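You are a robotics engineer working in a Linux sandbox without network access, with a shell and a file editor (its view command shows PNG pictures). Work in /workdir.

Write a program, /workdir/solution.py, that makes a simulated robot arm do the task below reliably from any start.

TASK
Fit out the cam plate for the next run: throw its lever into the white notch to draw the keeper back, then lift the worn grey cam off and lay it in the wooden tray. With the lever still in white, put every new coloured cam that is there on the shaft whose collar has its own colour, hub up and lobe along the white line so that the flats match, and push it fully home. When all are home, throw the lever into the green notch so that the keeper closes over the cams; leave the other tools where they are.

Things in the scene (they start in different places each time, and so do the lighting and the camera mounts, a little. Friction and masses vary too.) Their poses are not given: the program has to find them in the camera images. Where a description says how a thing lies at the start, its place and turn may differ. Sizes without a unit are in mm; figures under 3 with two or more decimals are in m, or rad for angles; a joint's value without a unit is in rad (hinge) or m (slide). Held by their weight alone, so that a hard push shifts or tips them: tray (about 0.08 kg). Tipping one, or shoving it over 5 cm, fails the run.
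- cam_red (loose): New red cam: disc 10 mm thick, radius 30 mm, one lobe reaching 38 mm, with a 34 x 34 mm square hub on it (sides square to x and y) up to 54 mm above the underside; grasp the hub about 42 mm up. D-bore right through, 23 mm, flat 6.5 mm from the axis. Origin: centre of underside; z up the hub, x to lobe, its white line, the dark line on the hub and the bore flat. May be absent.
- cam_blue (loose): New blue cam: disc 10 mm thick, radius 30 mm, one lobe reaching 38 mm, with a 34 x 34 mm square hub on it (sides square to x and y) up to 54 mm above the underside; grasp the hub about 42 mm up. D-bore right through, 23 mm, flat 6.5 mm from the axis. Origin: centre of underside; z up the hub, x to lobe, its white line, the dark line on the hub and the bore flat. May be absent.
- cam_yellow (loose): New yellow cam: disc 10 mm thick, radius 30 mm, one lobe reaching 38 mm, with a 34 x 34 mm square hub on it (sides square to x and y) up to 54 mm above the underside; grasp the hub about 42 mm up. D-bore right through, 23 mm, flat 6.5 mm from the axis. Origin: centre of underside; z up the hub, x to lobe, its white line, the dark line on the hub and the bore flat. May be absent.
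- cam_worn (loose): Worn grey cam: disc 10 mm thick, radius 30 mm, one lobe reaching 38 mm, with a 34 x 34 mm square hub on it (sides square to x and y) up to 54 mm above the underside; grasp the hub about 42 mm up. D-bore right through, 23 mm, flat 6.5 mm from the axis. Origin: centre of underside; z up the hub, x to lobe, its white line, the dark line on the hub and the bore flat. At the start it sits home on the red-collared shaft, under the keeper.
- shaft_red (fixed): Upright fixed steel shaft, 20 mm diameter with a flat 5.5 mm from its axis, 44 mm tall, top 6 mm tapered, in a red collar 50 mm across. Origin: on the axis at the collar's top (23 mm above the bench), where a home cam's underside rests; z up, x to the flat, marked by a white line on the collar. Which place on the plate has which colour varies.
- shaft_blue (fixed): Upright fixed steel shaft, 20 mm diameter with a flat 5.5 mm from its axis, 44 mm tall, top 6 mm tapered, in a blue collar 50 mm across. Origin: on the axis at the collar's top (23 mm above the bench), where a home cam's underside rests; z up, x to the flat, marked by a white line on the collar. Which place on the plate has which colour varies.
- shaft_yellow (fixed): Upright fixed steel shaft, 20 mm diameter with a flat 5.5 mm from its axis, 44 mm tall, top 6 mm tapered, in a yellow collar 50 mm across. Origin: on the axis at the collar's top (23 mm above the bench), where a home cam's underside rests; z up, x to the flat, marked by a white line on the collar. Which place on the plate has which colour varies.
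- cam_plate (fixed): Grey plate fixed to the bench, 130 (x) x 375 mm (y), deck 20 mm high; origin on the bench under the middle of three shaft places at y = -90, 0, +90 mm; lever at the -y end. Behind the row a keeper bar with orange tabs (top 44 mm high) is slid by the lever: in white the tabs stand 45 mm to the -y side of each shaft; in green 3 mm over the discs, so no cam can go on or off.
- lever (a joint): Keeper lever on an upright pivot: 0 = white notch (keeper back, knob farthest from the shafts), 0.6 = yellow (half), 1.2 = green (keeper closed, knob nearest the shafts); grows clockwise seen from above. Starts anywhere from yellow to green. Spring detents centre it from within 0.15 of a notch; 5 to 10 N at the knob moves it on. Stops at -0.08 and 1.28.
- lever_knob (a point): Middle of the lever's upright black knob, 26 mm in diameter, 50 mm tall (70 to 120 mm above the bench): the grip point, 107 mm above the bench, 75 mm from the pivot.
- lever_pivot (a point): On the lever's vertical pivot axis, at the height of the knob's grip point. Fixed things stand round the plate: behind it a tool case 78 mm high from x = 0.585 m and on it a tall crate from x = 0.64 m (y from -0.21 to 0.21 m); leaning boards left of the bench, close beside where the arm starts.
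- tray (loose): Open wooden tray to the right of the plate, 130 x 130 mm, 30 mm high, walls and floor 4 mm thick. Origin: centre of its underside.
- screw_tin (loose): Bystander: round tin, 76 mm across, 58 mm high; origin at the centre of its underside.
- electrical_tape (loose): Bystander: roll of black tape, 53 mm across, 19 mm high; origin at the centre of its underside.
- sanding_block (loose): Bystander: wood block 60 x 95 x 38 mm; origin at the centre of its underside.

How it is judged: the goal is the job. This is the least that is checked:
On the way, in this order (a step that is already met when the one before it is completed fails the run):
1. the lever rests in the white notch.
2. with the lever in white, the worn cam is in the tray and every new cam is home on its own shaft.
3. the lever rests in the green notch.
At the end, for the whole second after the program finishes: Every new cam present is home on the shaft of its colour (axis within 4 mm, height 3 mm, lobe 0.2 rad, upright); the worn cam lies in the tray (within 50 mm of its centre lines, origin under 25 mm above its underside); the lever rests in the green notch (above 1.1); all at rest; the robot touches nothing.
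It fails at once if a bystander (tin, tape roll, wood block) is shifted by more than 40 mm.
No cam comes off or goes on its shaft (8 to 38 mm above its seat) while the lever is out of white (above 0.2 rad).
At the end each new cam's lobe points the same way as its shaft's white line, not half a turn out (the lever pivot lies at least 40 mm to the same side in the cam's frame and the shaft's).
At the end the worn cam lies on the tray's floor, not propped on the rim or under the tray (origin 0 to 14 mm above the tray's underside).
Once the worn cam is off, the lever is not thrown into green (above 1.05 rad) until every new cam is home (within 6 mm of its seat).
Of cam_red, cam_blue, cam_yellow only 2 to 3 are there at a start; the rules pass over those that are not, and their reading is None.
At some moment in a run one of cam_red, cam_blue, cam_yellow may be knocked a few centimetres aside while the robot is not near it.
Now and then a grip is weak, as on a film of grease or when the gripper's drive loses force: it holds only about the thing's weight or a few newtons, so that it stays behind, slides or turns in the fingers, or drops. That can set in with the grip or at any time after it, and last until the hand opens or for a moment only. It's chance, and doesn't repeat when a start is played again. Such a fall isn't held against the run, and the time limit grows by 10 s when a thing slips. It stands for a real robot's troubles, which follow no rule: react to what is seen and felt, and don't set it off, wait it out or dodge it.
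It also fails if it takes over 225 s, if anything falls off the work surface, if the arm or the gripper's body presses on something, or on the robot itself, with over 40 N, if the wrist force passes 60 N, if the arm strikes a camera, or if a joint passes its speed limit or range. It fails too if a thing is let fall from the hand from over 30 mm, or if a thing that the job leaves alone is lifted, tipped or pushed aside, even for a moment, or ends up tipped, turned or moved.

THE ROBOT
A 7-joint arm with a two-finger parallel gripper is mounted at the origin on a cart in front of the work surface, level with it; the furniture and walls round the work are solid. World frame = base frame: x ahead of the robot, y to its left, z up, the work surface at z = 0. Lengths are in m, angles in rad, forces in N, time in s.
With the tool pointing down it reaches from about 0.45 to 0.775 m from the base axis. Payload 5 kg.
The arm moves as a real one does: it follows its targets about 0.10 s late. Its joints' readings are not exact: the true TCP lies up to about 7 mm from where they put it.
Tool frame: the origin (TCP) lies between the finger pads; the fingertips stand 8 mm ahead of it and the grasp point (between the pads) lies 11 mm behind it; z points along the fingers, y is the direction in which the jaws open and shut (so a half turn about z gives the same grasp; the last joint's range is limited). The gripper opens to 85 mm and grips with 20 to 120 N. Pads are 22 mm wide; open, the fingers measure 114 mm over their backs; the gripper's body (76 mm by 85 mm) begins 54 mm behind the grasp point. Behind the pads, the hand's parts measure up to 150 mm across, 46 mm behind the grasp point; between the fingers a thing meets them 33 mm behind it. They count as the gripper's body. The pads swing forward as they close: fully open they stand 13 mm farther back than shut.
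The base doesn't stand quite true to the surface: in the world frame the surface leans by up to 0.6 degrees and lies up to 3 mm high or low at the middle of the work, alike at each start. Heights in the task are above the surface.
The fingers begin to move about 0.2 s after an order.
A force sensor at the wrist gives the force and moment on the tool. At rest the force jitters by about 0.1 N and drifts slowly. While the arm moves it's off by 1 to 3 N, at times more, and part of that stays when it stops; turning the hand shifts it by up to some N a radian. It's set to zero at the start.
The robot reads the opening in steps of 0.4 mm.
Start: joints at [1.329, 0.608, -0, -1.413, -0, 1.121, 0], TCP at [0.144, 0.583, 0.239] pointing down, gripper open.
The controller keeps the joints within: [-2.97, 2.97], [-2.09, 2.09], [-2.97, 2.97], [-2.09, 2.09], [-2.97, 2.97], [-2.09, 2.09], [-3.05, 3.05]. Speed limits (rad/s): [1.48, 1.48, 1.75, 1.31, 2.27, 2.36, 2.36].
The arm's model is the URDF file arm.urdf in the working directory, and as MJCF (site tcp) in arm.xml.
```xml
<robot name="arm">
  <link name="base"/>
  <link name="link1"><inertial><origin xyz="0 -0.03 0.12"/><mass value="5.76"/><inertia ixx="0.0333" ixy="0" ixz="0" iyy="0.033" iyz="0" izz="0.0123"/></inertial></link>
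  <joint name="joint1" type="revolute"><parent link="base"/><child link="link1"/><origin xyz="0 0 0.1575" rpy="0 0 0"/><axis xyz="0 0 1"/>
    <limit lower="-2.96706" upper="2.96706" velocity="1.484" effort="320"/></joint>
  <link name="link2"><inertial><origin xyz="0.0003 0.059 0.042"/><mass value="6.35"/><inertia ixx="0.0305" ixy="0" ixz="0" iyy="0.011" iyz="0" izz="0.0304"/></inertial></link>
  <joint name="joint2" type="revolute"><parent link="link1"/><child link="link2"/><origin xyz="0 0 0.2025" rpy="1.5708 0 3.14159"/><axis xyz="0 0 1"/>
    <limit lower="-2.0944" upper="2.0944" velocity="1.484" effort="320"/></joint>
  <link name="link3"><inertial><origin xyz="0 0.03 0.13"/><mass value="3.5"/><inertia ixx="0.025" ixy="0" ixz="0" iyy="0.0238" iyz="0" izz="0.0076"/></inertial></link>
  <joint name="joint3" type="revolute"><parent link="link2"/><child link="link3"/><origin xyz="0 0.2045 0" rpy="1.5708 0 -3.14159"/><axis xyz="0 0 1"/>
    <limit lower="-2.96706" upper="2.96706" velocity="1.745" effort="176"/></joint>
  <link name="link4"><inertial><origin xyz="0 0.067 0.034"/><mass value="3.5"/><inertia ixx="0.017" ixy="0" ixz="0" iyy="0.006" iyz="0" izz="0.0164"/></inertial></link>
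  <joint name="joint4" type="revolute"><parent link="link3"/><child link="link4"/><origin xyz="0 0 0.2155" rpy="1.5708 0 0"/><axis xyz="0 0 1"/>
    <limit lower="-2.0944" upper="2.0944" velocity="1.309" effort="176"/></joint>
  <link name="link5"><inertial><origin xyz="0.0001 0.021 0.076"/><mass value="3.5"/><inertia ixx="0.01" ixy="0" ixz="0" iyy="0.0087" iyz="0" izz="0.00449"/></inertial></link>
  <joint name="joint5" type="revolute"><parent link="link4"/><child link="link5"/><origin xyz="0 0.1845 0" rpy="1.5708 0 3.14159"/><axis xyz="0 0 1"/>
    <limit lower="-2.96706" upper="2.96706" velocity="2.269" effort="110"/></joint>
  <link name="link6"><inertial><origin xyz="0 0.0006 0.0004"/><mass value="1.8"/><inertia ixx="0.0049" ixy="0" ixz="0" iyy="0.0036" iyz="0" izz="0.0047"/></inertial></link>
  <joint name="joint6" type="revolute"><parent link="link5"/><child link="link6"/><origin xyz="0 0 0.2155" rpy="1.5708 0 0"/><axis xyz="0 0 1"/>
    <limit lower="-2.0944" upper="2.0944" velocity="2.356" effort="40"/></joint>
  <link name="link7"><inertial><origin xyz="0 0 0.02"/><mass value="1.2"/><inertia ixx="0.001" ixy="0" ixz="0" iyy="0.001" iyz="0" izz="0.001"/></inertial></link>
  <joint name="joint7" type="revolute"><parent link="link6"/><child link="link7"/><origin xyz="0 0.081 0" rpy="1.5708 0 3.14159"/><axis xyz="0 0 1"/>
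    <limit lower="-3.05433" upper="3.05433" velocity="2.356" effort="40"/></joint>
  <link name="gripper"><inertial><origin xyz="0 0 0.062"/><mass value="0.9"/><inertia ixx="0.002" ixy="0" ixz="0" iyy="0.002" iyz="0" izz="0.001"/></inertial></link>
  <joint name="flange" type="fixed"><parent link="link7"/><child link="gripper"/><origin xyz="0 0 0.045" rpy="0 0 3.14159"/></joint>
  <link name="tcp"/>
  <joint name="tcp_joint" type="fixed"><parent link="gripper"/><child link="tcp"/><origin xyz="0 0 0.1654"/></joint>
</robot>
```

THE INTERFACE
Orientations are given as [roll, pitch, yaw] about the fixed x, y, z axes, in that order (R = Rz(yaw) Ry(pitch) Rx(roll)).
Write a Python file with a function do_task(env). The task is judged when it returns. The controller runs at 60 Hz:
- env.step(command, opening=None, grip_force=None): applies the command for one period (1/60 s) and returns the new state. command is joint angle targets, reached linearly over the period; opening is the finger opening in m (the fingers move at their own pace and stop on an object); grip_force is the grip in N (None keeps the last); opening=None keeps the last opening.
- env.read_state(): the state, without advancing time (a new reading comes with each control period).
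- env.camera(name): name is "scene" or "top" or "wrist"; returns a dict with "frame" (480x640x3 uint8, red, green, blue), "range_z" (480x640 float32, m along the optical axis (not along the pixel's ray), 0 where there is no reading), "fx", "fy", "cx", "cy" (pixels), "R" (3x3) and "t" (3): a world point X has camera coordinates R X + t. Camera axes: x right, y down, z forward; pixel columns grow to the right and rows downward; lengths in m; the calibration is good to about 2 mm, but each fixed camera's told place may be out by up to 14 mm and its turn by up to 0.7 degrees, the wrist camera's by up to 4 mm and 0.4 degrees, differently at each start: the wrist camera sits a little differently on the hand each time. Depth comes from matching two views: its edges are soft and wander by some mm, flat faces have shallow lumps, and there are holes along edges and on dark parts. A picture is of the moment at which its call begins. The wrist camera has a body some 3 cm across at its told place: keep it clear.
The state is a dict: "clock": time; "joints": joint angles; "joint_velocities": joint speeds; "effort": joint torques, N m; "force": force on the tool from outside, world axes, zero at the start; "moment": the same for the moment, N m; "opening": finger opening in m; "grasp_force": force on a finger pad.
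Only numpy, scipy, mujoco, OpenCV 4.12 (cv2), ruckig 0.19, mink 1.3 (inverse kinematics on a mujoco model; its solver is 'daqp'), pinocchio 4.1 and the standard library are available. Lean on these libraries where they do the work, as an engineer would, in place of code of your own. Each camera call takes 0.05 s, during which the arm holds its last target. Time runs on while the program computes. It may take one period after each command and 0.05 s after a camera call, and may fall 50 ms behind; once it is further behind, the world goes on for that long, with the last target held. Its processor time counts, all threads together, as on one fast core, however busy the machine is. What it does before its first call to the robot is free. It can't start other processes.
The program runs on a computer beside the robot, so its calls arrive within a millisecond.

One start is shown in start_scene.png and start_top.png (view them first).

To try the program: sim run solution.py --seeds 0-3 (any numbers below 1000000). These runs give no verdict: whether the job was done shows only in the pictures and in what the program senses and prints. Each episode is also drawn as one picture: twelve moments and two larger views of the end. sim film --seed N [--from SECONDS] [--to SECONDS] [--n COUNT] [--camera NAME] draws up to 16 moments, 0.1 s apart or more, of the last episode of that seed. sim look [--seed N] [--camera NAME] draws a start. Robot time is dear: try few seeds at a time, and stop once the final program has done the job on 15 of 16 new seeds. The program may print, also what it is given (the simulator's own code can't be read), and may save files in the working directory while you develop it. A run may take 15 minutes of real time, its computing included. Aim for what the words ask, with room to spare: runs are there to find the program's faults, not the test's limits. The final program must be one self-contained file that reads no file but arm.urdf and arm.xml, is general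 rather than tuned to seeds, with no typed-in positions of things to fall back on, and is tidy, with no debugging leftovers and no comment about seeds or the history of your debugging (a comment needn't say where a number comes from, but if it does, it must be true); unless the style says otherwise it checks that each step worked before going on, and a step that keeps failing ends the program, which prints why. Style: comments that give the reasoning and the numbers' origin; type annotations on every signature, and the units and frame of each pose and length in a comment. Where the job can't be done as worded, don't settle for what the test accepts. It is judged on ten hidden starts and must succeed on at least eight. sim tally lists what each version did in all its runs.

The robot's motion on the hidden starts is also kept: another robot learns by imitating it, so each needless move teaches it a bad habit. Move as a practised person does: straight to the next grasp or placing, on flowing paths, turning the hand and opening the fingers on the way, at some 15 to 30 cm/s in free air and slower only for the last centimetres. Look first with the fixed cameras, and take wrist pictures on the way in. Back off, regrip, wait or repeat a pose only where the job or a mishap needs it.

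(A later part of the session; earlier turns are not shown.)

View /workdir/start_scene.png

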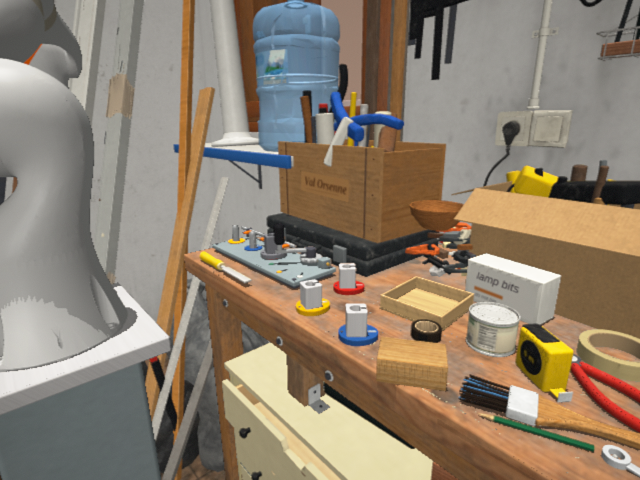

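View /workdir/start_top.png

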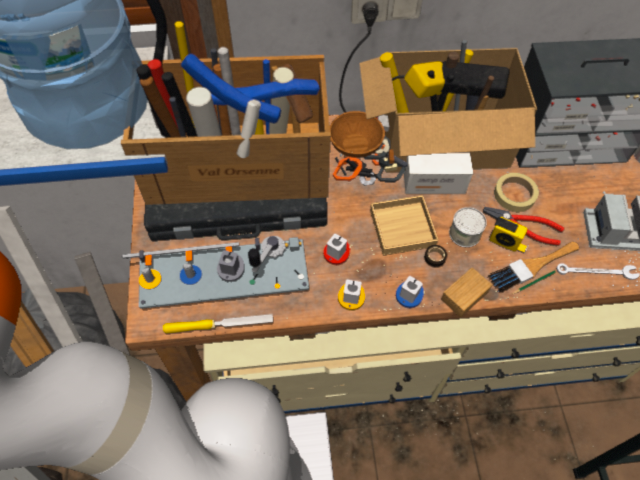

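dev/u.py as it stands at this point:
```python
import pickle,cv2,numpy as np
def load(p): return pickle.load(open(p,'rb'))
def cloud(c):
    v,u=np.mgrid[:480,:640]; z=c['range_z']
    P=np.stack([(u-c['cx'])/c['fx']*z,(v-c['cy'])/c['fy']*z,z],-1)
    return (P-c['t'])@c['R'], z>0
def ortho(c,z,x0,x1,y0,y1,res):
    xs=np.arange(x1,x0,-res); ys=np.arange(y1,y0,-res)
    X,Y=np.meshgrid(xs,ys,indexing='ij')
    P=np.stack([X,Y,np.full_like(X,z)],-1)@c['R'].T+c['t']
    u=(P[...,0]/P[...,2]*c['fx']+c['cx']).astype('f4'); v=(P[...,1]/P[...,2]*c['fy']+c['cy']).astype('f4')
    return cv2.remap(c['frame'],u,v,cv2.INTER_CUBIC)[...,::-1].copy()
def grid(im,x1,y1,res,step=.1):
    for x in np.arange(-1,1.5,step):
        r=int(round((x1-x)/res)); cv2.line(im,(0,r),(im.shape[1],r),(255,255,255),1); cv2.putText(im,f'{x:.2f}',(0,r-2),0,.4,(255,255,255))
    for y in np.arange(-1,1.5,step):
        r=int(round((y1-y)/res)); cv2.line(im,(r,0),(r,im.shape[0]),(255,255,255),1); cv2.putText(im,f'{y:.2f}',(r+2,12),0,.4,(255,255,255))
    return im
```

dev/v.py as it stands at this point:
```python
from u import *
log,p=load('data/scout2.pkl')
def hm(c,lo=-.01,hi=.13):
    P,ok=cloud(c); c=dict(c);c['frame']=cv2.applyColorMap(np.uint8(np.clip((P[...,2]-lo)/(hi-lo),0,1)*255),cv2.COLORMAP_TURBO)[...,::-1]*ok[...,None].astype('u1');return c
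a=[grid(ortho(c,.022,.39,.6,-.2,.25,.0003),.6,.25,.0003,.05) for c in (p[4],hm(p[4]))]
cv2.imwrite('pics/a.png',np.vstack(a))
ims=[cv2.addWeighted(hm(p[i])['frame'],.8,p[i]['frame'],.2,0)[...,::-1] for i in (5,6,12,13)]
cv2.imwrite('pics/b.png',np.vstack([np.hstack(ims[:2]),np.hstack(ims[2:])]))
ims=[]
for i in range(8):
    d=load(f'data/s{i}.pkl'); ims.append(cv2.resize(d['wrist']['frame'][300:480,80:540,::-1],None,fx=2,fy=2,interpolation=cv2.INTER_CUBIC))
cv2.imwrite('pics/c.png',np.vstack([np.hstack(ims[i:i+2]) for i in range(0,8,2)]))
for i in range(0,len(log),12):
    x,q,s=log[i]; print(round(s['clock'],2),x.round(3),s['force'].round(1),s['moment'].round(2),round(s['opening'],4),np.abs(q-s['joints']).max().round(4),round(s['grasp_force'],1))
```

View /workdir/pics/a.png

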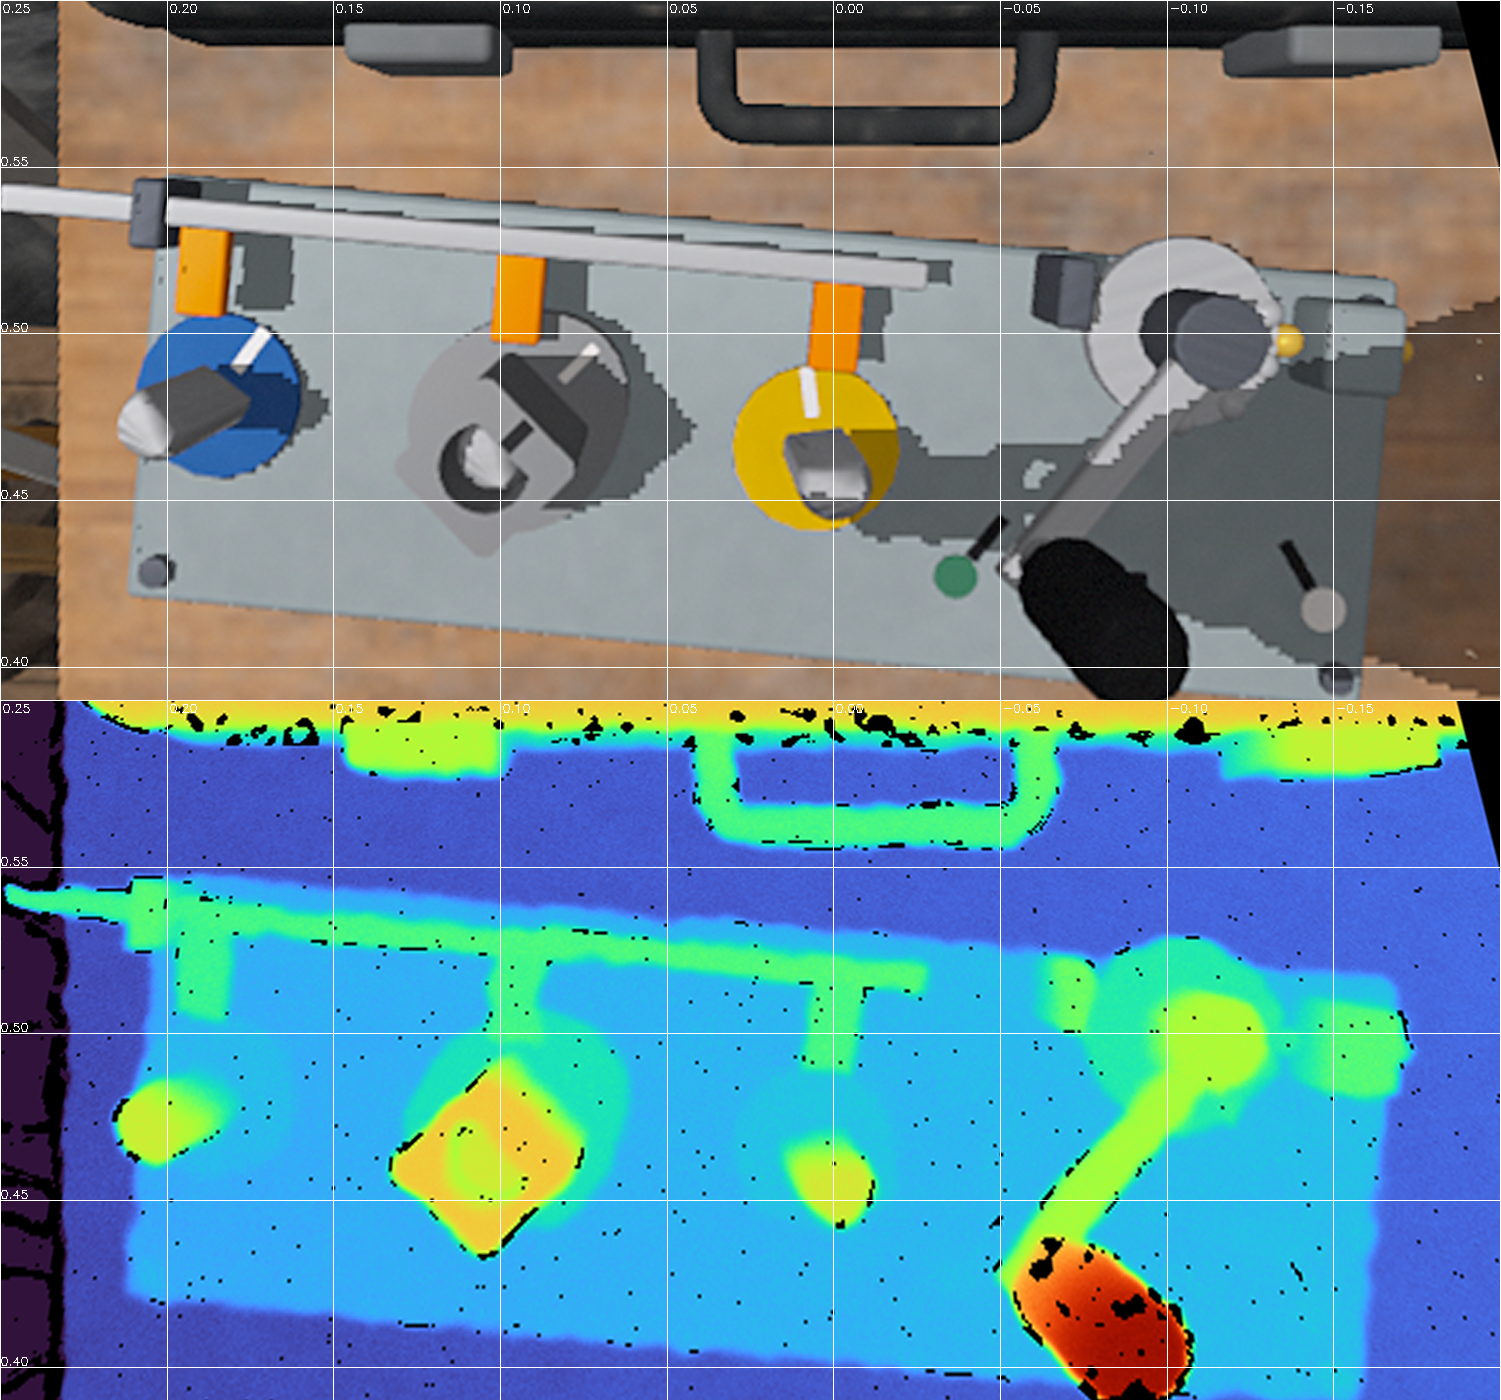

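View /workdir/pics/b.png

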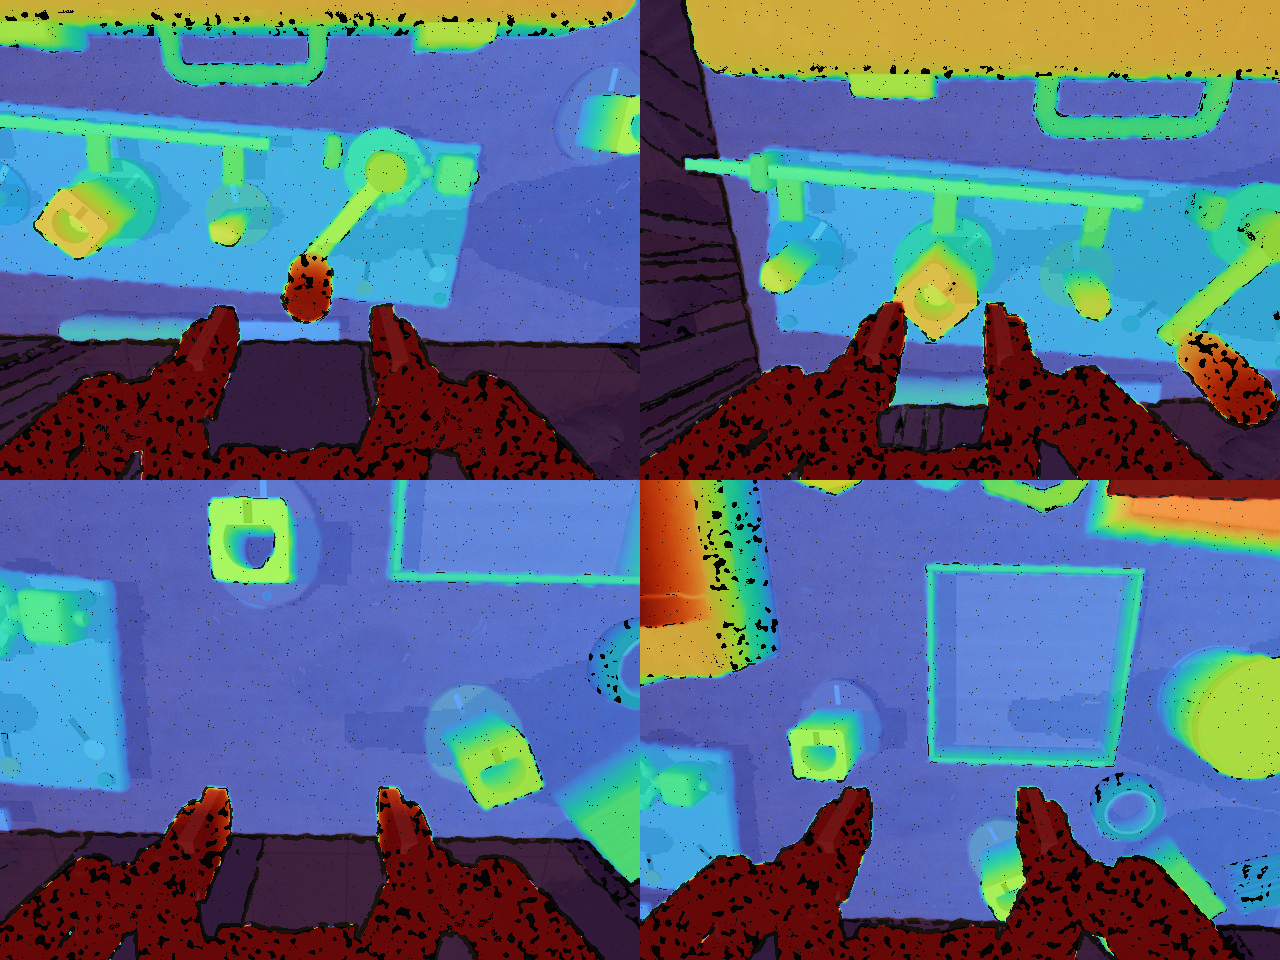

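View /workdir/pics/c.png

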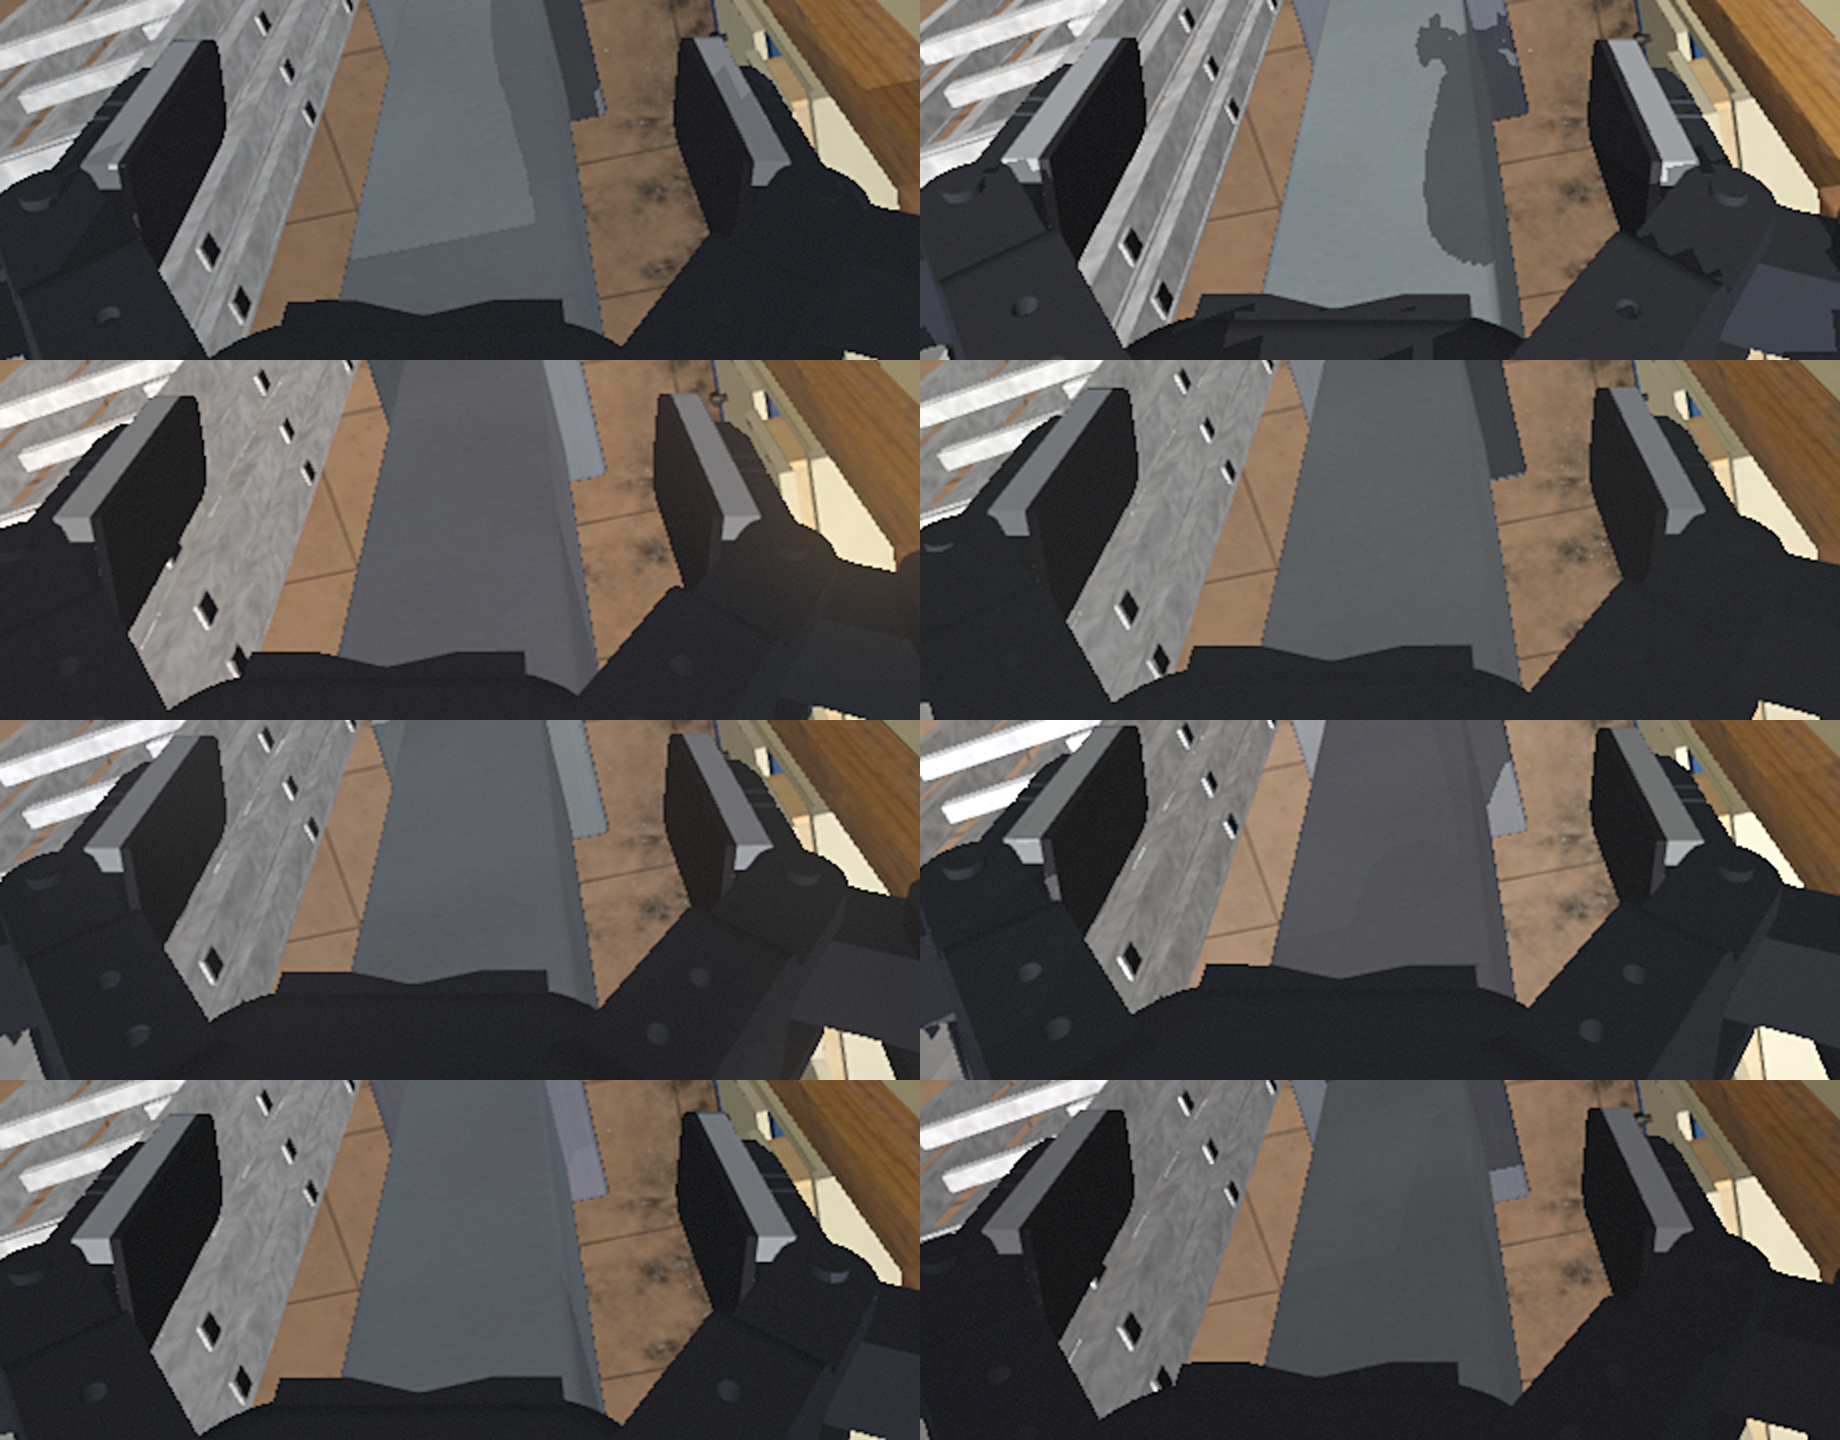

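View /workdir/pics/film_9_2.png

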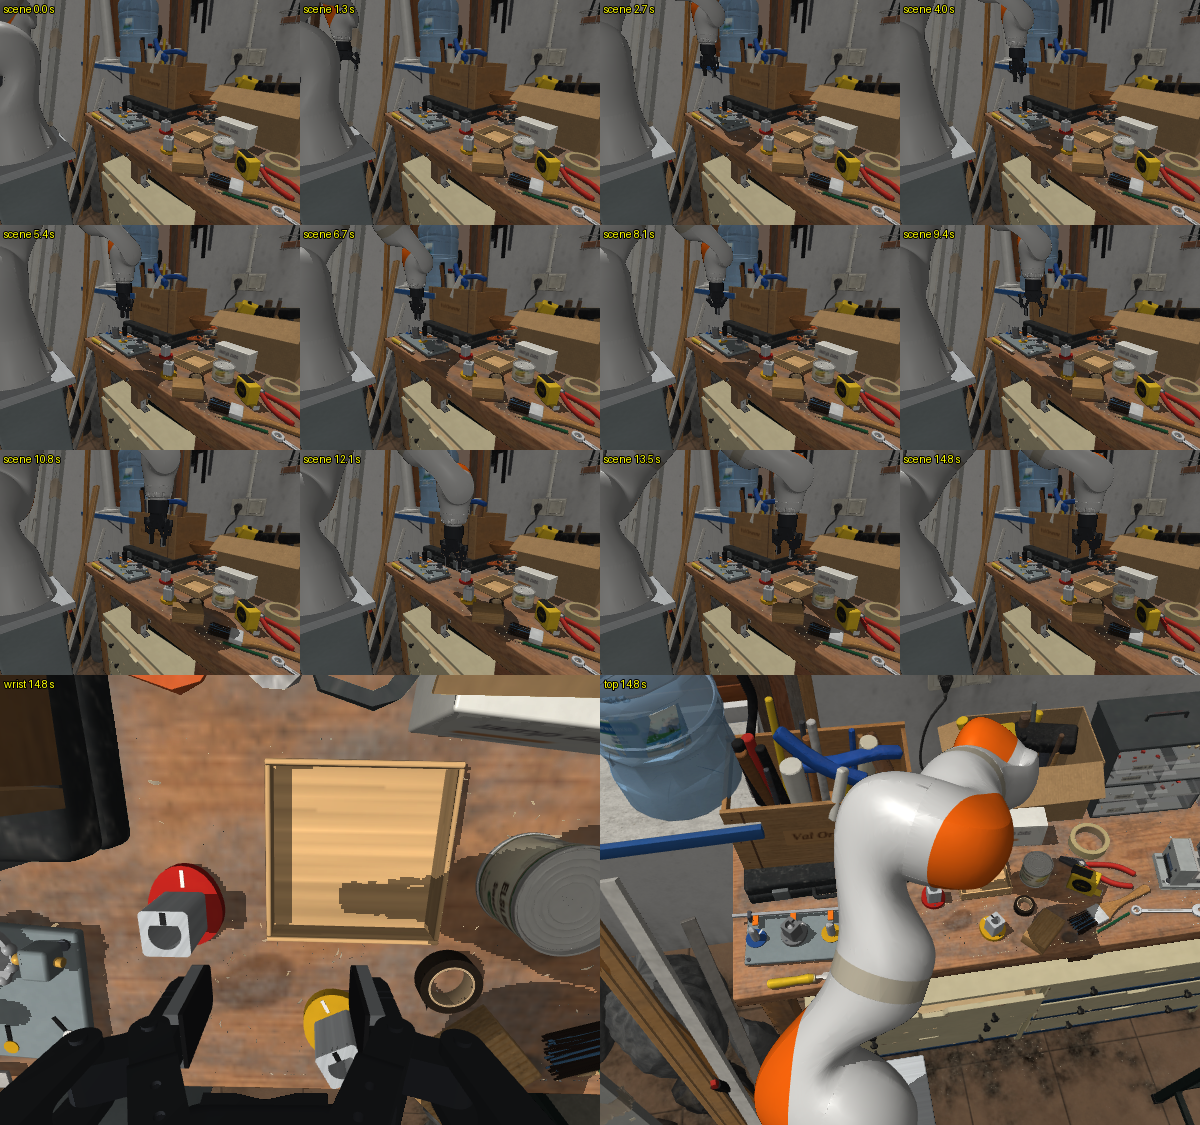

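```bash
cd /workdir; cat > dev/v.py <<'E'
from u import *
import mujoco
log,p=load('data/scout2.pkl')
for i in range(118,160):
    x,q,s=log[i]; print(round(s['clock'],3),round((q[0]-log[i-1][1][0])*60,3),s['joint_velocities'][0].round(3),(q[0]-s['joints'][0]).round(4),s['force'].round(1))
m=mujoco.MjModel.from_xml_path('arm.xml');D=mujoco.MjData(m)
for c in p[1:]:
  if abs(c['fx']-391.2)>.1: continue
  D.qpos[:]=c['state']['joints'];mujoco.mj_forward(m,D)
  R=D.site_xmat[0].reshape(3,3);t=D.site_xpos[0]
  P,ok=cloud(c); out=''
  for lo,hi in((.015,.027),(-.008,.006)):
    k=ok&(P[...,2]>lo)&(P[...,2]<hi)&(P[...,0]>.36);Q=P[k]
    if len(Q)<3000: continue
    for th in(.003,.002,.0012,.001):
      A=np.c_[Q[:,:2]-[.47,-.1],np.ones(len(Q))];w=np.linalg.lstsq(A,Q[:,2],rcond=None)[0];r=Q[:,2]-A@w;Q=Q[abs(r)<th]
    out+=f' {(w*1000).round(1)} sd {r.std()*1000:.2f} n {len(Q)}'
  print((R.T@(-c['R'].T@c['t']-t)).round(4),t.round(3),out)
res=.001
H=np.full((500,600),-1.)
for i in range(8):
  d=load(f'data/s{i}.pkl')
  if i!=1: continue
  for c in(d['scene'],d['top'],p[-1],p[9]):
    P,ok=cloud(c);P=P[ok]; P=P[P[:,2]<.45]
    if c['fx']>391 and c['fx']<392: P=P[c['range_z'][ok]>.17]
    r=((.85-P[:,0])/res).astype(int);c=((-.1-P[:,1])/res).astype(int)
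    k=(r>=0)&(r<500)&(c>=0)&(c<600)
    np.maximum.at(H,(r[k],c[k]),P[k,2])
H=cv2.dilate(H,np.ones((3,3)))
im=cv2.applyColorMap(np.uint8(np.clip((H)/.3,0,1)*255),cv2.COLORMAP_TURBO); im[H<-.05]=0
im=grid(cv2.resize(im,None,fx=2,fy=2,interpolation=0),.85,-.1,.0005,.05)
for x,y in[(.67,-.42),(.7,-.42),(.72,-.42),(.67,-.47),(.7,-.3),(.65,-.5),(.75,-.36)]: print(x,y,H[int((.85-x)/res),int((-.1-y)/res)])
cv2.imwrite('pics/a.png',im)
d=load('data/s3.pkl')['wrist']
cv2.imwrite('pics/b.png',np.vstack([cv2.resize((255*(d['frame'][300:420,a:a+140,::-1]/255.)**.6).astype('u1'),None,fx=6,fy=6,interpolation=0) for a in(80,380)]))
E
python dev/v.py
```

View /workdir/pics/a.png

```text
2.083 -0.728 -0.784 -0.0714 [ 0.7 -0.5 -0.2]
2.1 -0.715 -0.774 -0.0704 [ 0.8 -0.4 -0.8]
2.117 -0.702 -0.761 -0.0692 [ 0.2  0.  -0.9]
2.133 -0.688 -0.75 -0.068 [ 0.1 -0.  -0.5]
2.15 -0.673 -0.739 -0.0669 [-0.1 -1.  -0.4]
2.167 -0.659 -0.729 -0.0656 [-0.3 -0.2  0.1]
2.183 -0.644 -0.713 -0.0643 [ 0.9  1.6 -0.2]
2.25 -0.629 -0.441 -0.033 [ 2.4 -6.4 -0.1]
2.267 -0.613 -0.359 -0.0367 [ 2.5 -3.9 -0.5]
2.283 -0.598 -0.358 -0.0407 [ 0.5  0.1 -0.2]
2.3 -0.582 -0.39 -0.0441 [-0.8  1.7  0.1]
2.317 -0.566 -0.435 -0.0467 [-1.2  2.1 -0.2]
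2.333 -0.55 -0.47 -0.0484 [-0.8  2.1 -0.5]
2.35 -0.534 -0.498 -0.0492 [-0.8  1.9  0.2]
2.367 -0.518 -0.515 -0.0494 [-1.2  1.4  0.3]
2.383 -0.502 -0.524 -0.049 [-1.6 -0.1 -0.1]
2.4 -0.486 -0.527 -0.0484 [-1.3  0.5  0.2]
2.417 -0.47 -0.522 -0.0475 [-1.2  0.4  0.2]
2.433 -0.454 -0.514 -0.0463 [-0.7 -0.4  0. ]
2.45 -0.438 -0.506 -0.0451 [-0.3 -0.7 -0.2]
2.467 -0.422 -0.493 -0.0438 [-0.  -1.1 -0.5]
2.483 -0.406 -0.482 -0.0424 [ 0.  -0.9  0.1]
2.5 -0.39 -0.467 -0.041 [ 0.2 -1.1 -0.2]
2.517 -0.374 -0.451 -0.0396 [ 0.3 -1.   0.4]
2.533 -0.359 -0.439 -0.0381 [ 0.2 -0.9  0.2]
2.55 -0.344 -0.423 -0.0367 [-0.6 -1.1  0.6]
2.617 -0.328 -0.25 -0.0181 [ 1.9 -3.4 -0.1]
2.633 -0.313 -0.202 -0.0196 [ 1.1 -3.1 -0.1]
2.65 -0.298 -0.196 -0.0213 [-0.3  0.3 -0.4]
2.667 -0.284 -0.209 -0.0227 [-1.7  0.8 -0.4]
2.683 -0.269 -0.226 -0.0235 [-1.5  0.8 -0. ]
2.7 -0.255 -0.241 -0.0239 [-0.9  0.3  0. ]
2.717 -0.241 -0.25 -0.0238 [-0.6  0.8 -0.7]
2.733 -0.228 -0.254 -0.0233 [ 0.6  0.6 -1.3]
2.75 -0.214 -0.255 -0.0227 [-0.1  0.7 -0.8]
2.767 -0.201 -0.25 -0.0219 [-0.1  0.4 -1. ]
2.783 -0.188 -0.242 -0.0209 [ 0.  -0.1 -1.3]
2.8 -0.175 -0.233 -0.0198 [-0.4 -0.7 -1.1]
2.817 -0.163 -0.223 -0.0187 [-0.9 -1.3 -1. ]
2.833 -0.151 -0.21 -0.0177 [-0.6 -0.2 -1. ]
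2.85 -0.14 -0.2 -0.0165 [-0.4 -0.4 -0.4]
2.867 -0.128 -0.188 -0.0155 [-0.2 -0.5 -0.1]
[ 0.0814  0.0088 -0.1338] [0.144 0.583 0.239] 
[ 0.0814  0.0088 -0.1338] [0.392 0.176 0.228]  [ 9.6 -9.3 26. ] sd 0.60 n 27056 [ 7.4 -8.4  5.8] sd 0.58 n 23074
[ 0.0814  0.0088 -0.1338] [0.433 0.106 0.223]  [  7.7 -11.3  25.7] sd 0.60 n 28793 [ 7.4 -9.9  5.4] sd 0.59 n 29219
[ 0.0814  0.0088 -0.1339] [0.46 0.06 0.22]  [  8.  -12.6  25.5] sd 0.59 n 28054 [  7.2 -10.8   5.1] sd 0.58 n 29214
[ 0.0814  0.0088 -0.1339] [ 0.46 -0.05  0.17]  [  4.3 -13.9  24.4] sd 0.58 n 35721 [  6.6 -12.7   4.4] sd 0.56 n 41707
[ 0.0814  0.0088 -0.1339] [0.49 0.09 0.13]  [  7.1 -10.6  24.6] sd 0.57 n 38934 [  7.4 -10.8   4.7] sd 0.57 n 40846
[ 0.0814  0.0088 -0.1339] [0.49 0.09 0.16]  [12.3 -8.8 24.3] sd 0.58 n 26035 [11.6 -9.9  4.7] sd 0.58 n 44765
[ 0.0814  0.0088 -0.1339] [ 0.474 -0.063  0.177]  [  4.1 -11.5  24. ] sd 0.58 n 28770 [  9.  -13.8   4.3] sd 0.57 n 29537
[ 0.0814  0.0088 -0.1339] [ 0.45 -0.28  0.2 ]  [-2.9  3.5 22.2] sd 0.67 n 10234 [  2.3 -15.8   2.9] sd 0.58 n 39818
[ 0.0814  0.0088 -0.1339] [ 0.43 -0.28  0.11]  [ 4.  12.1 23. ] sd 0.63 n 14527 [  3.  -15.1   2.5] sd 0.54 n 66742
[ 0.0814  0.0088 -0.1339] [ 0.55 -0.34  0.15]  [-5.8  0.9 22. ] sd 0.65 n 7951 [  2.5 -15.3   2.3] sd 0.53 n 43192
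0.67 -0.42 0.17387496849140074
0.7 -0.42 0.19565492331408912
0.72 -0.42 0.21455057516706344
0.67 -0.47 0.18183374578147224
0.7 -0.3 0.15785013339068074
0.65 -0.5 0.07824564066811412
0.75 -0.36 0.20479452524878322
```

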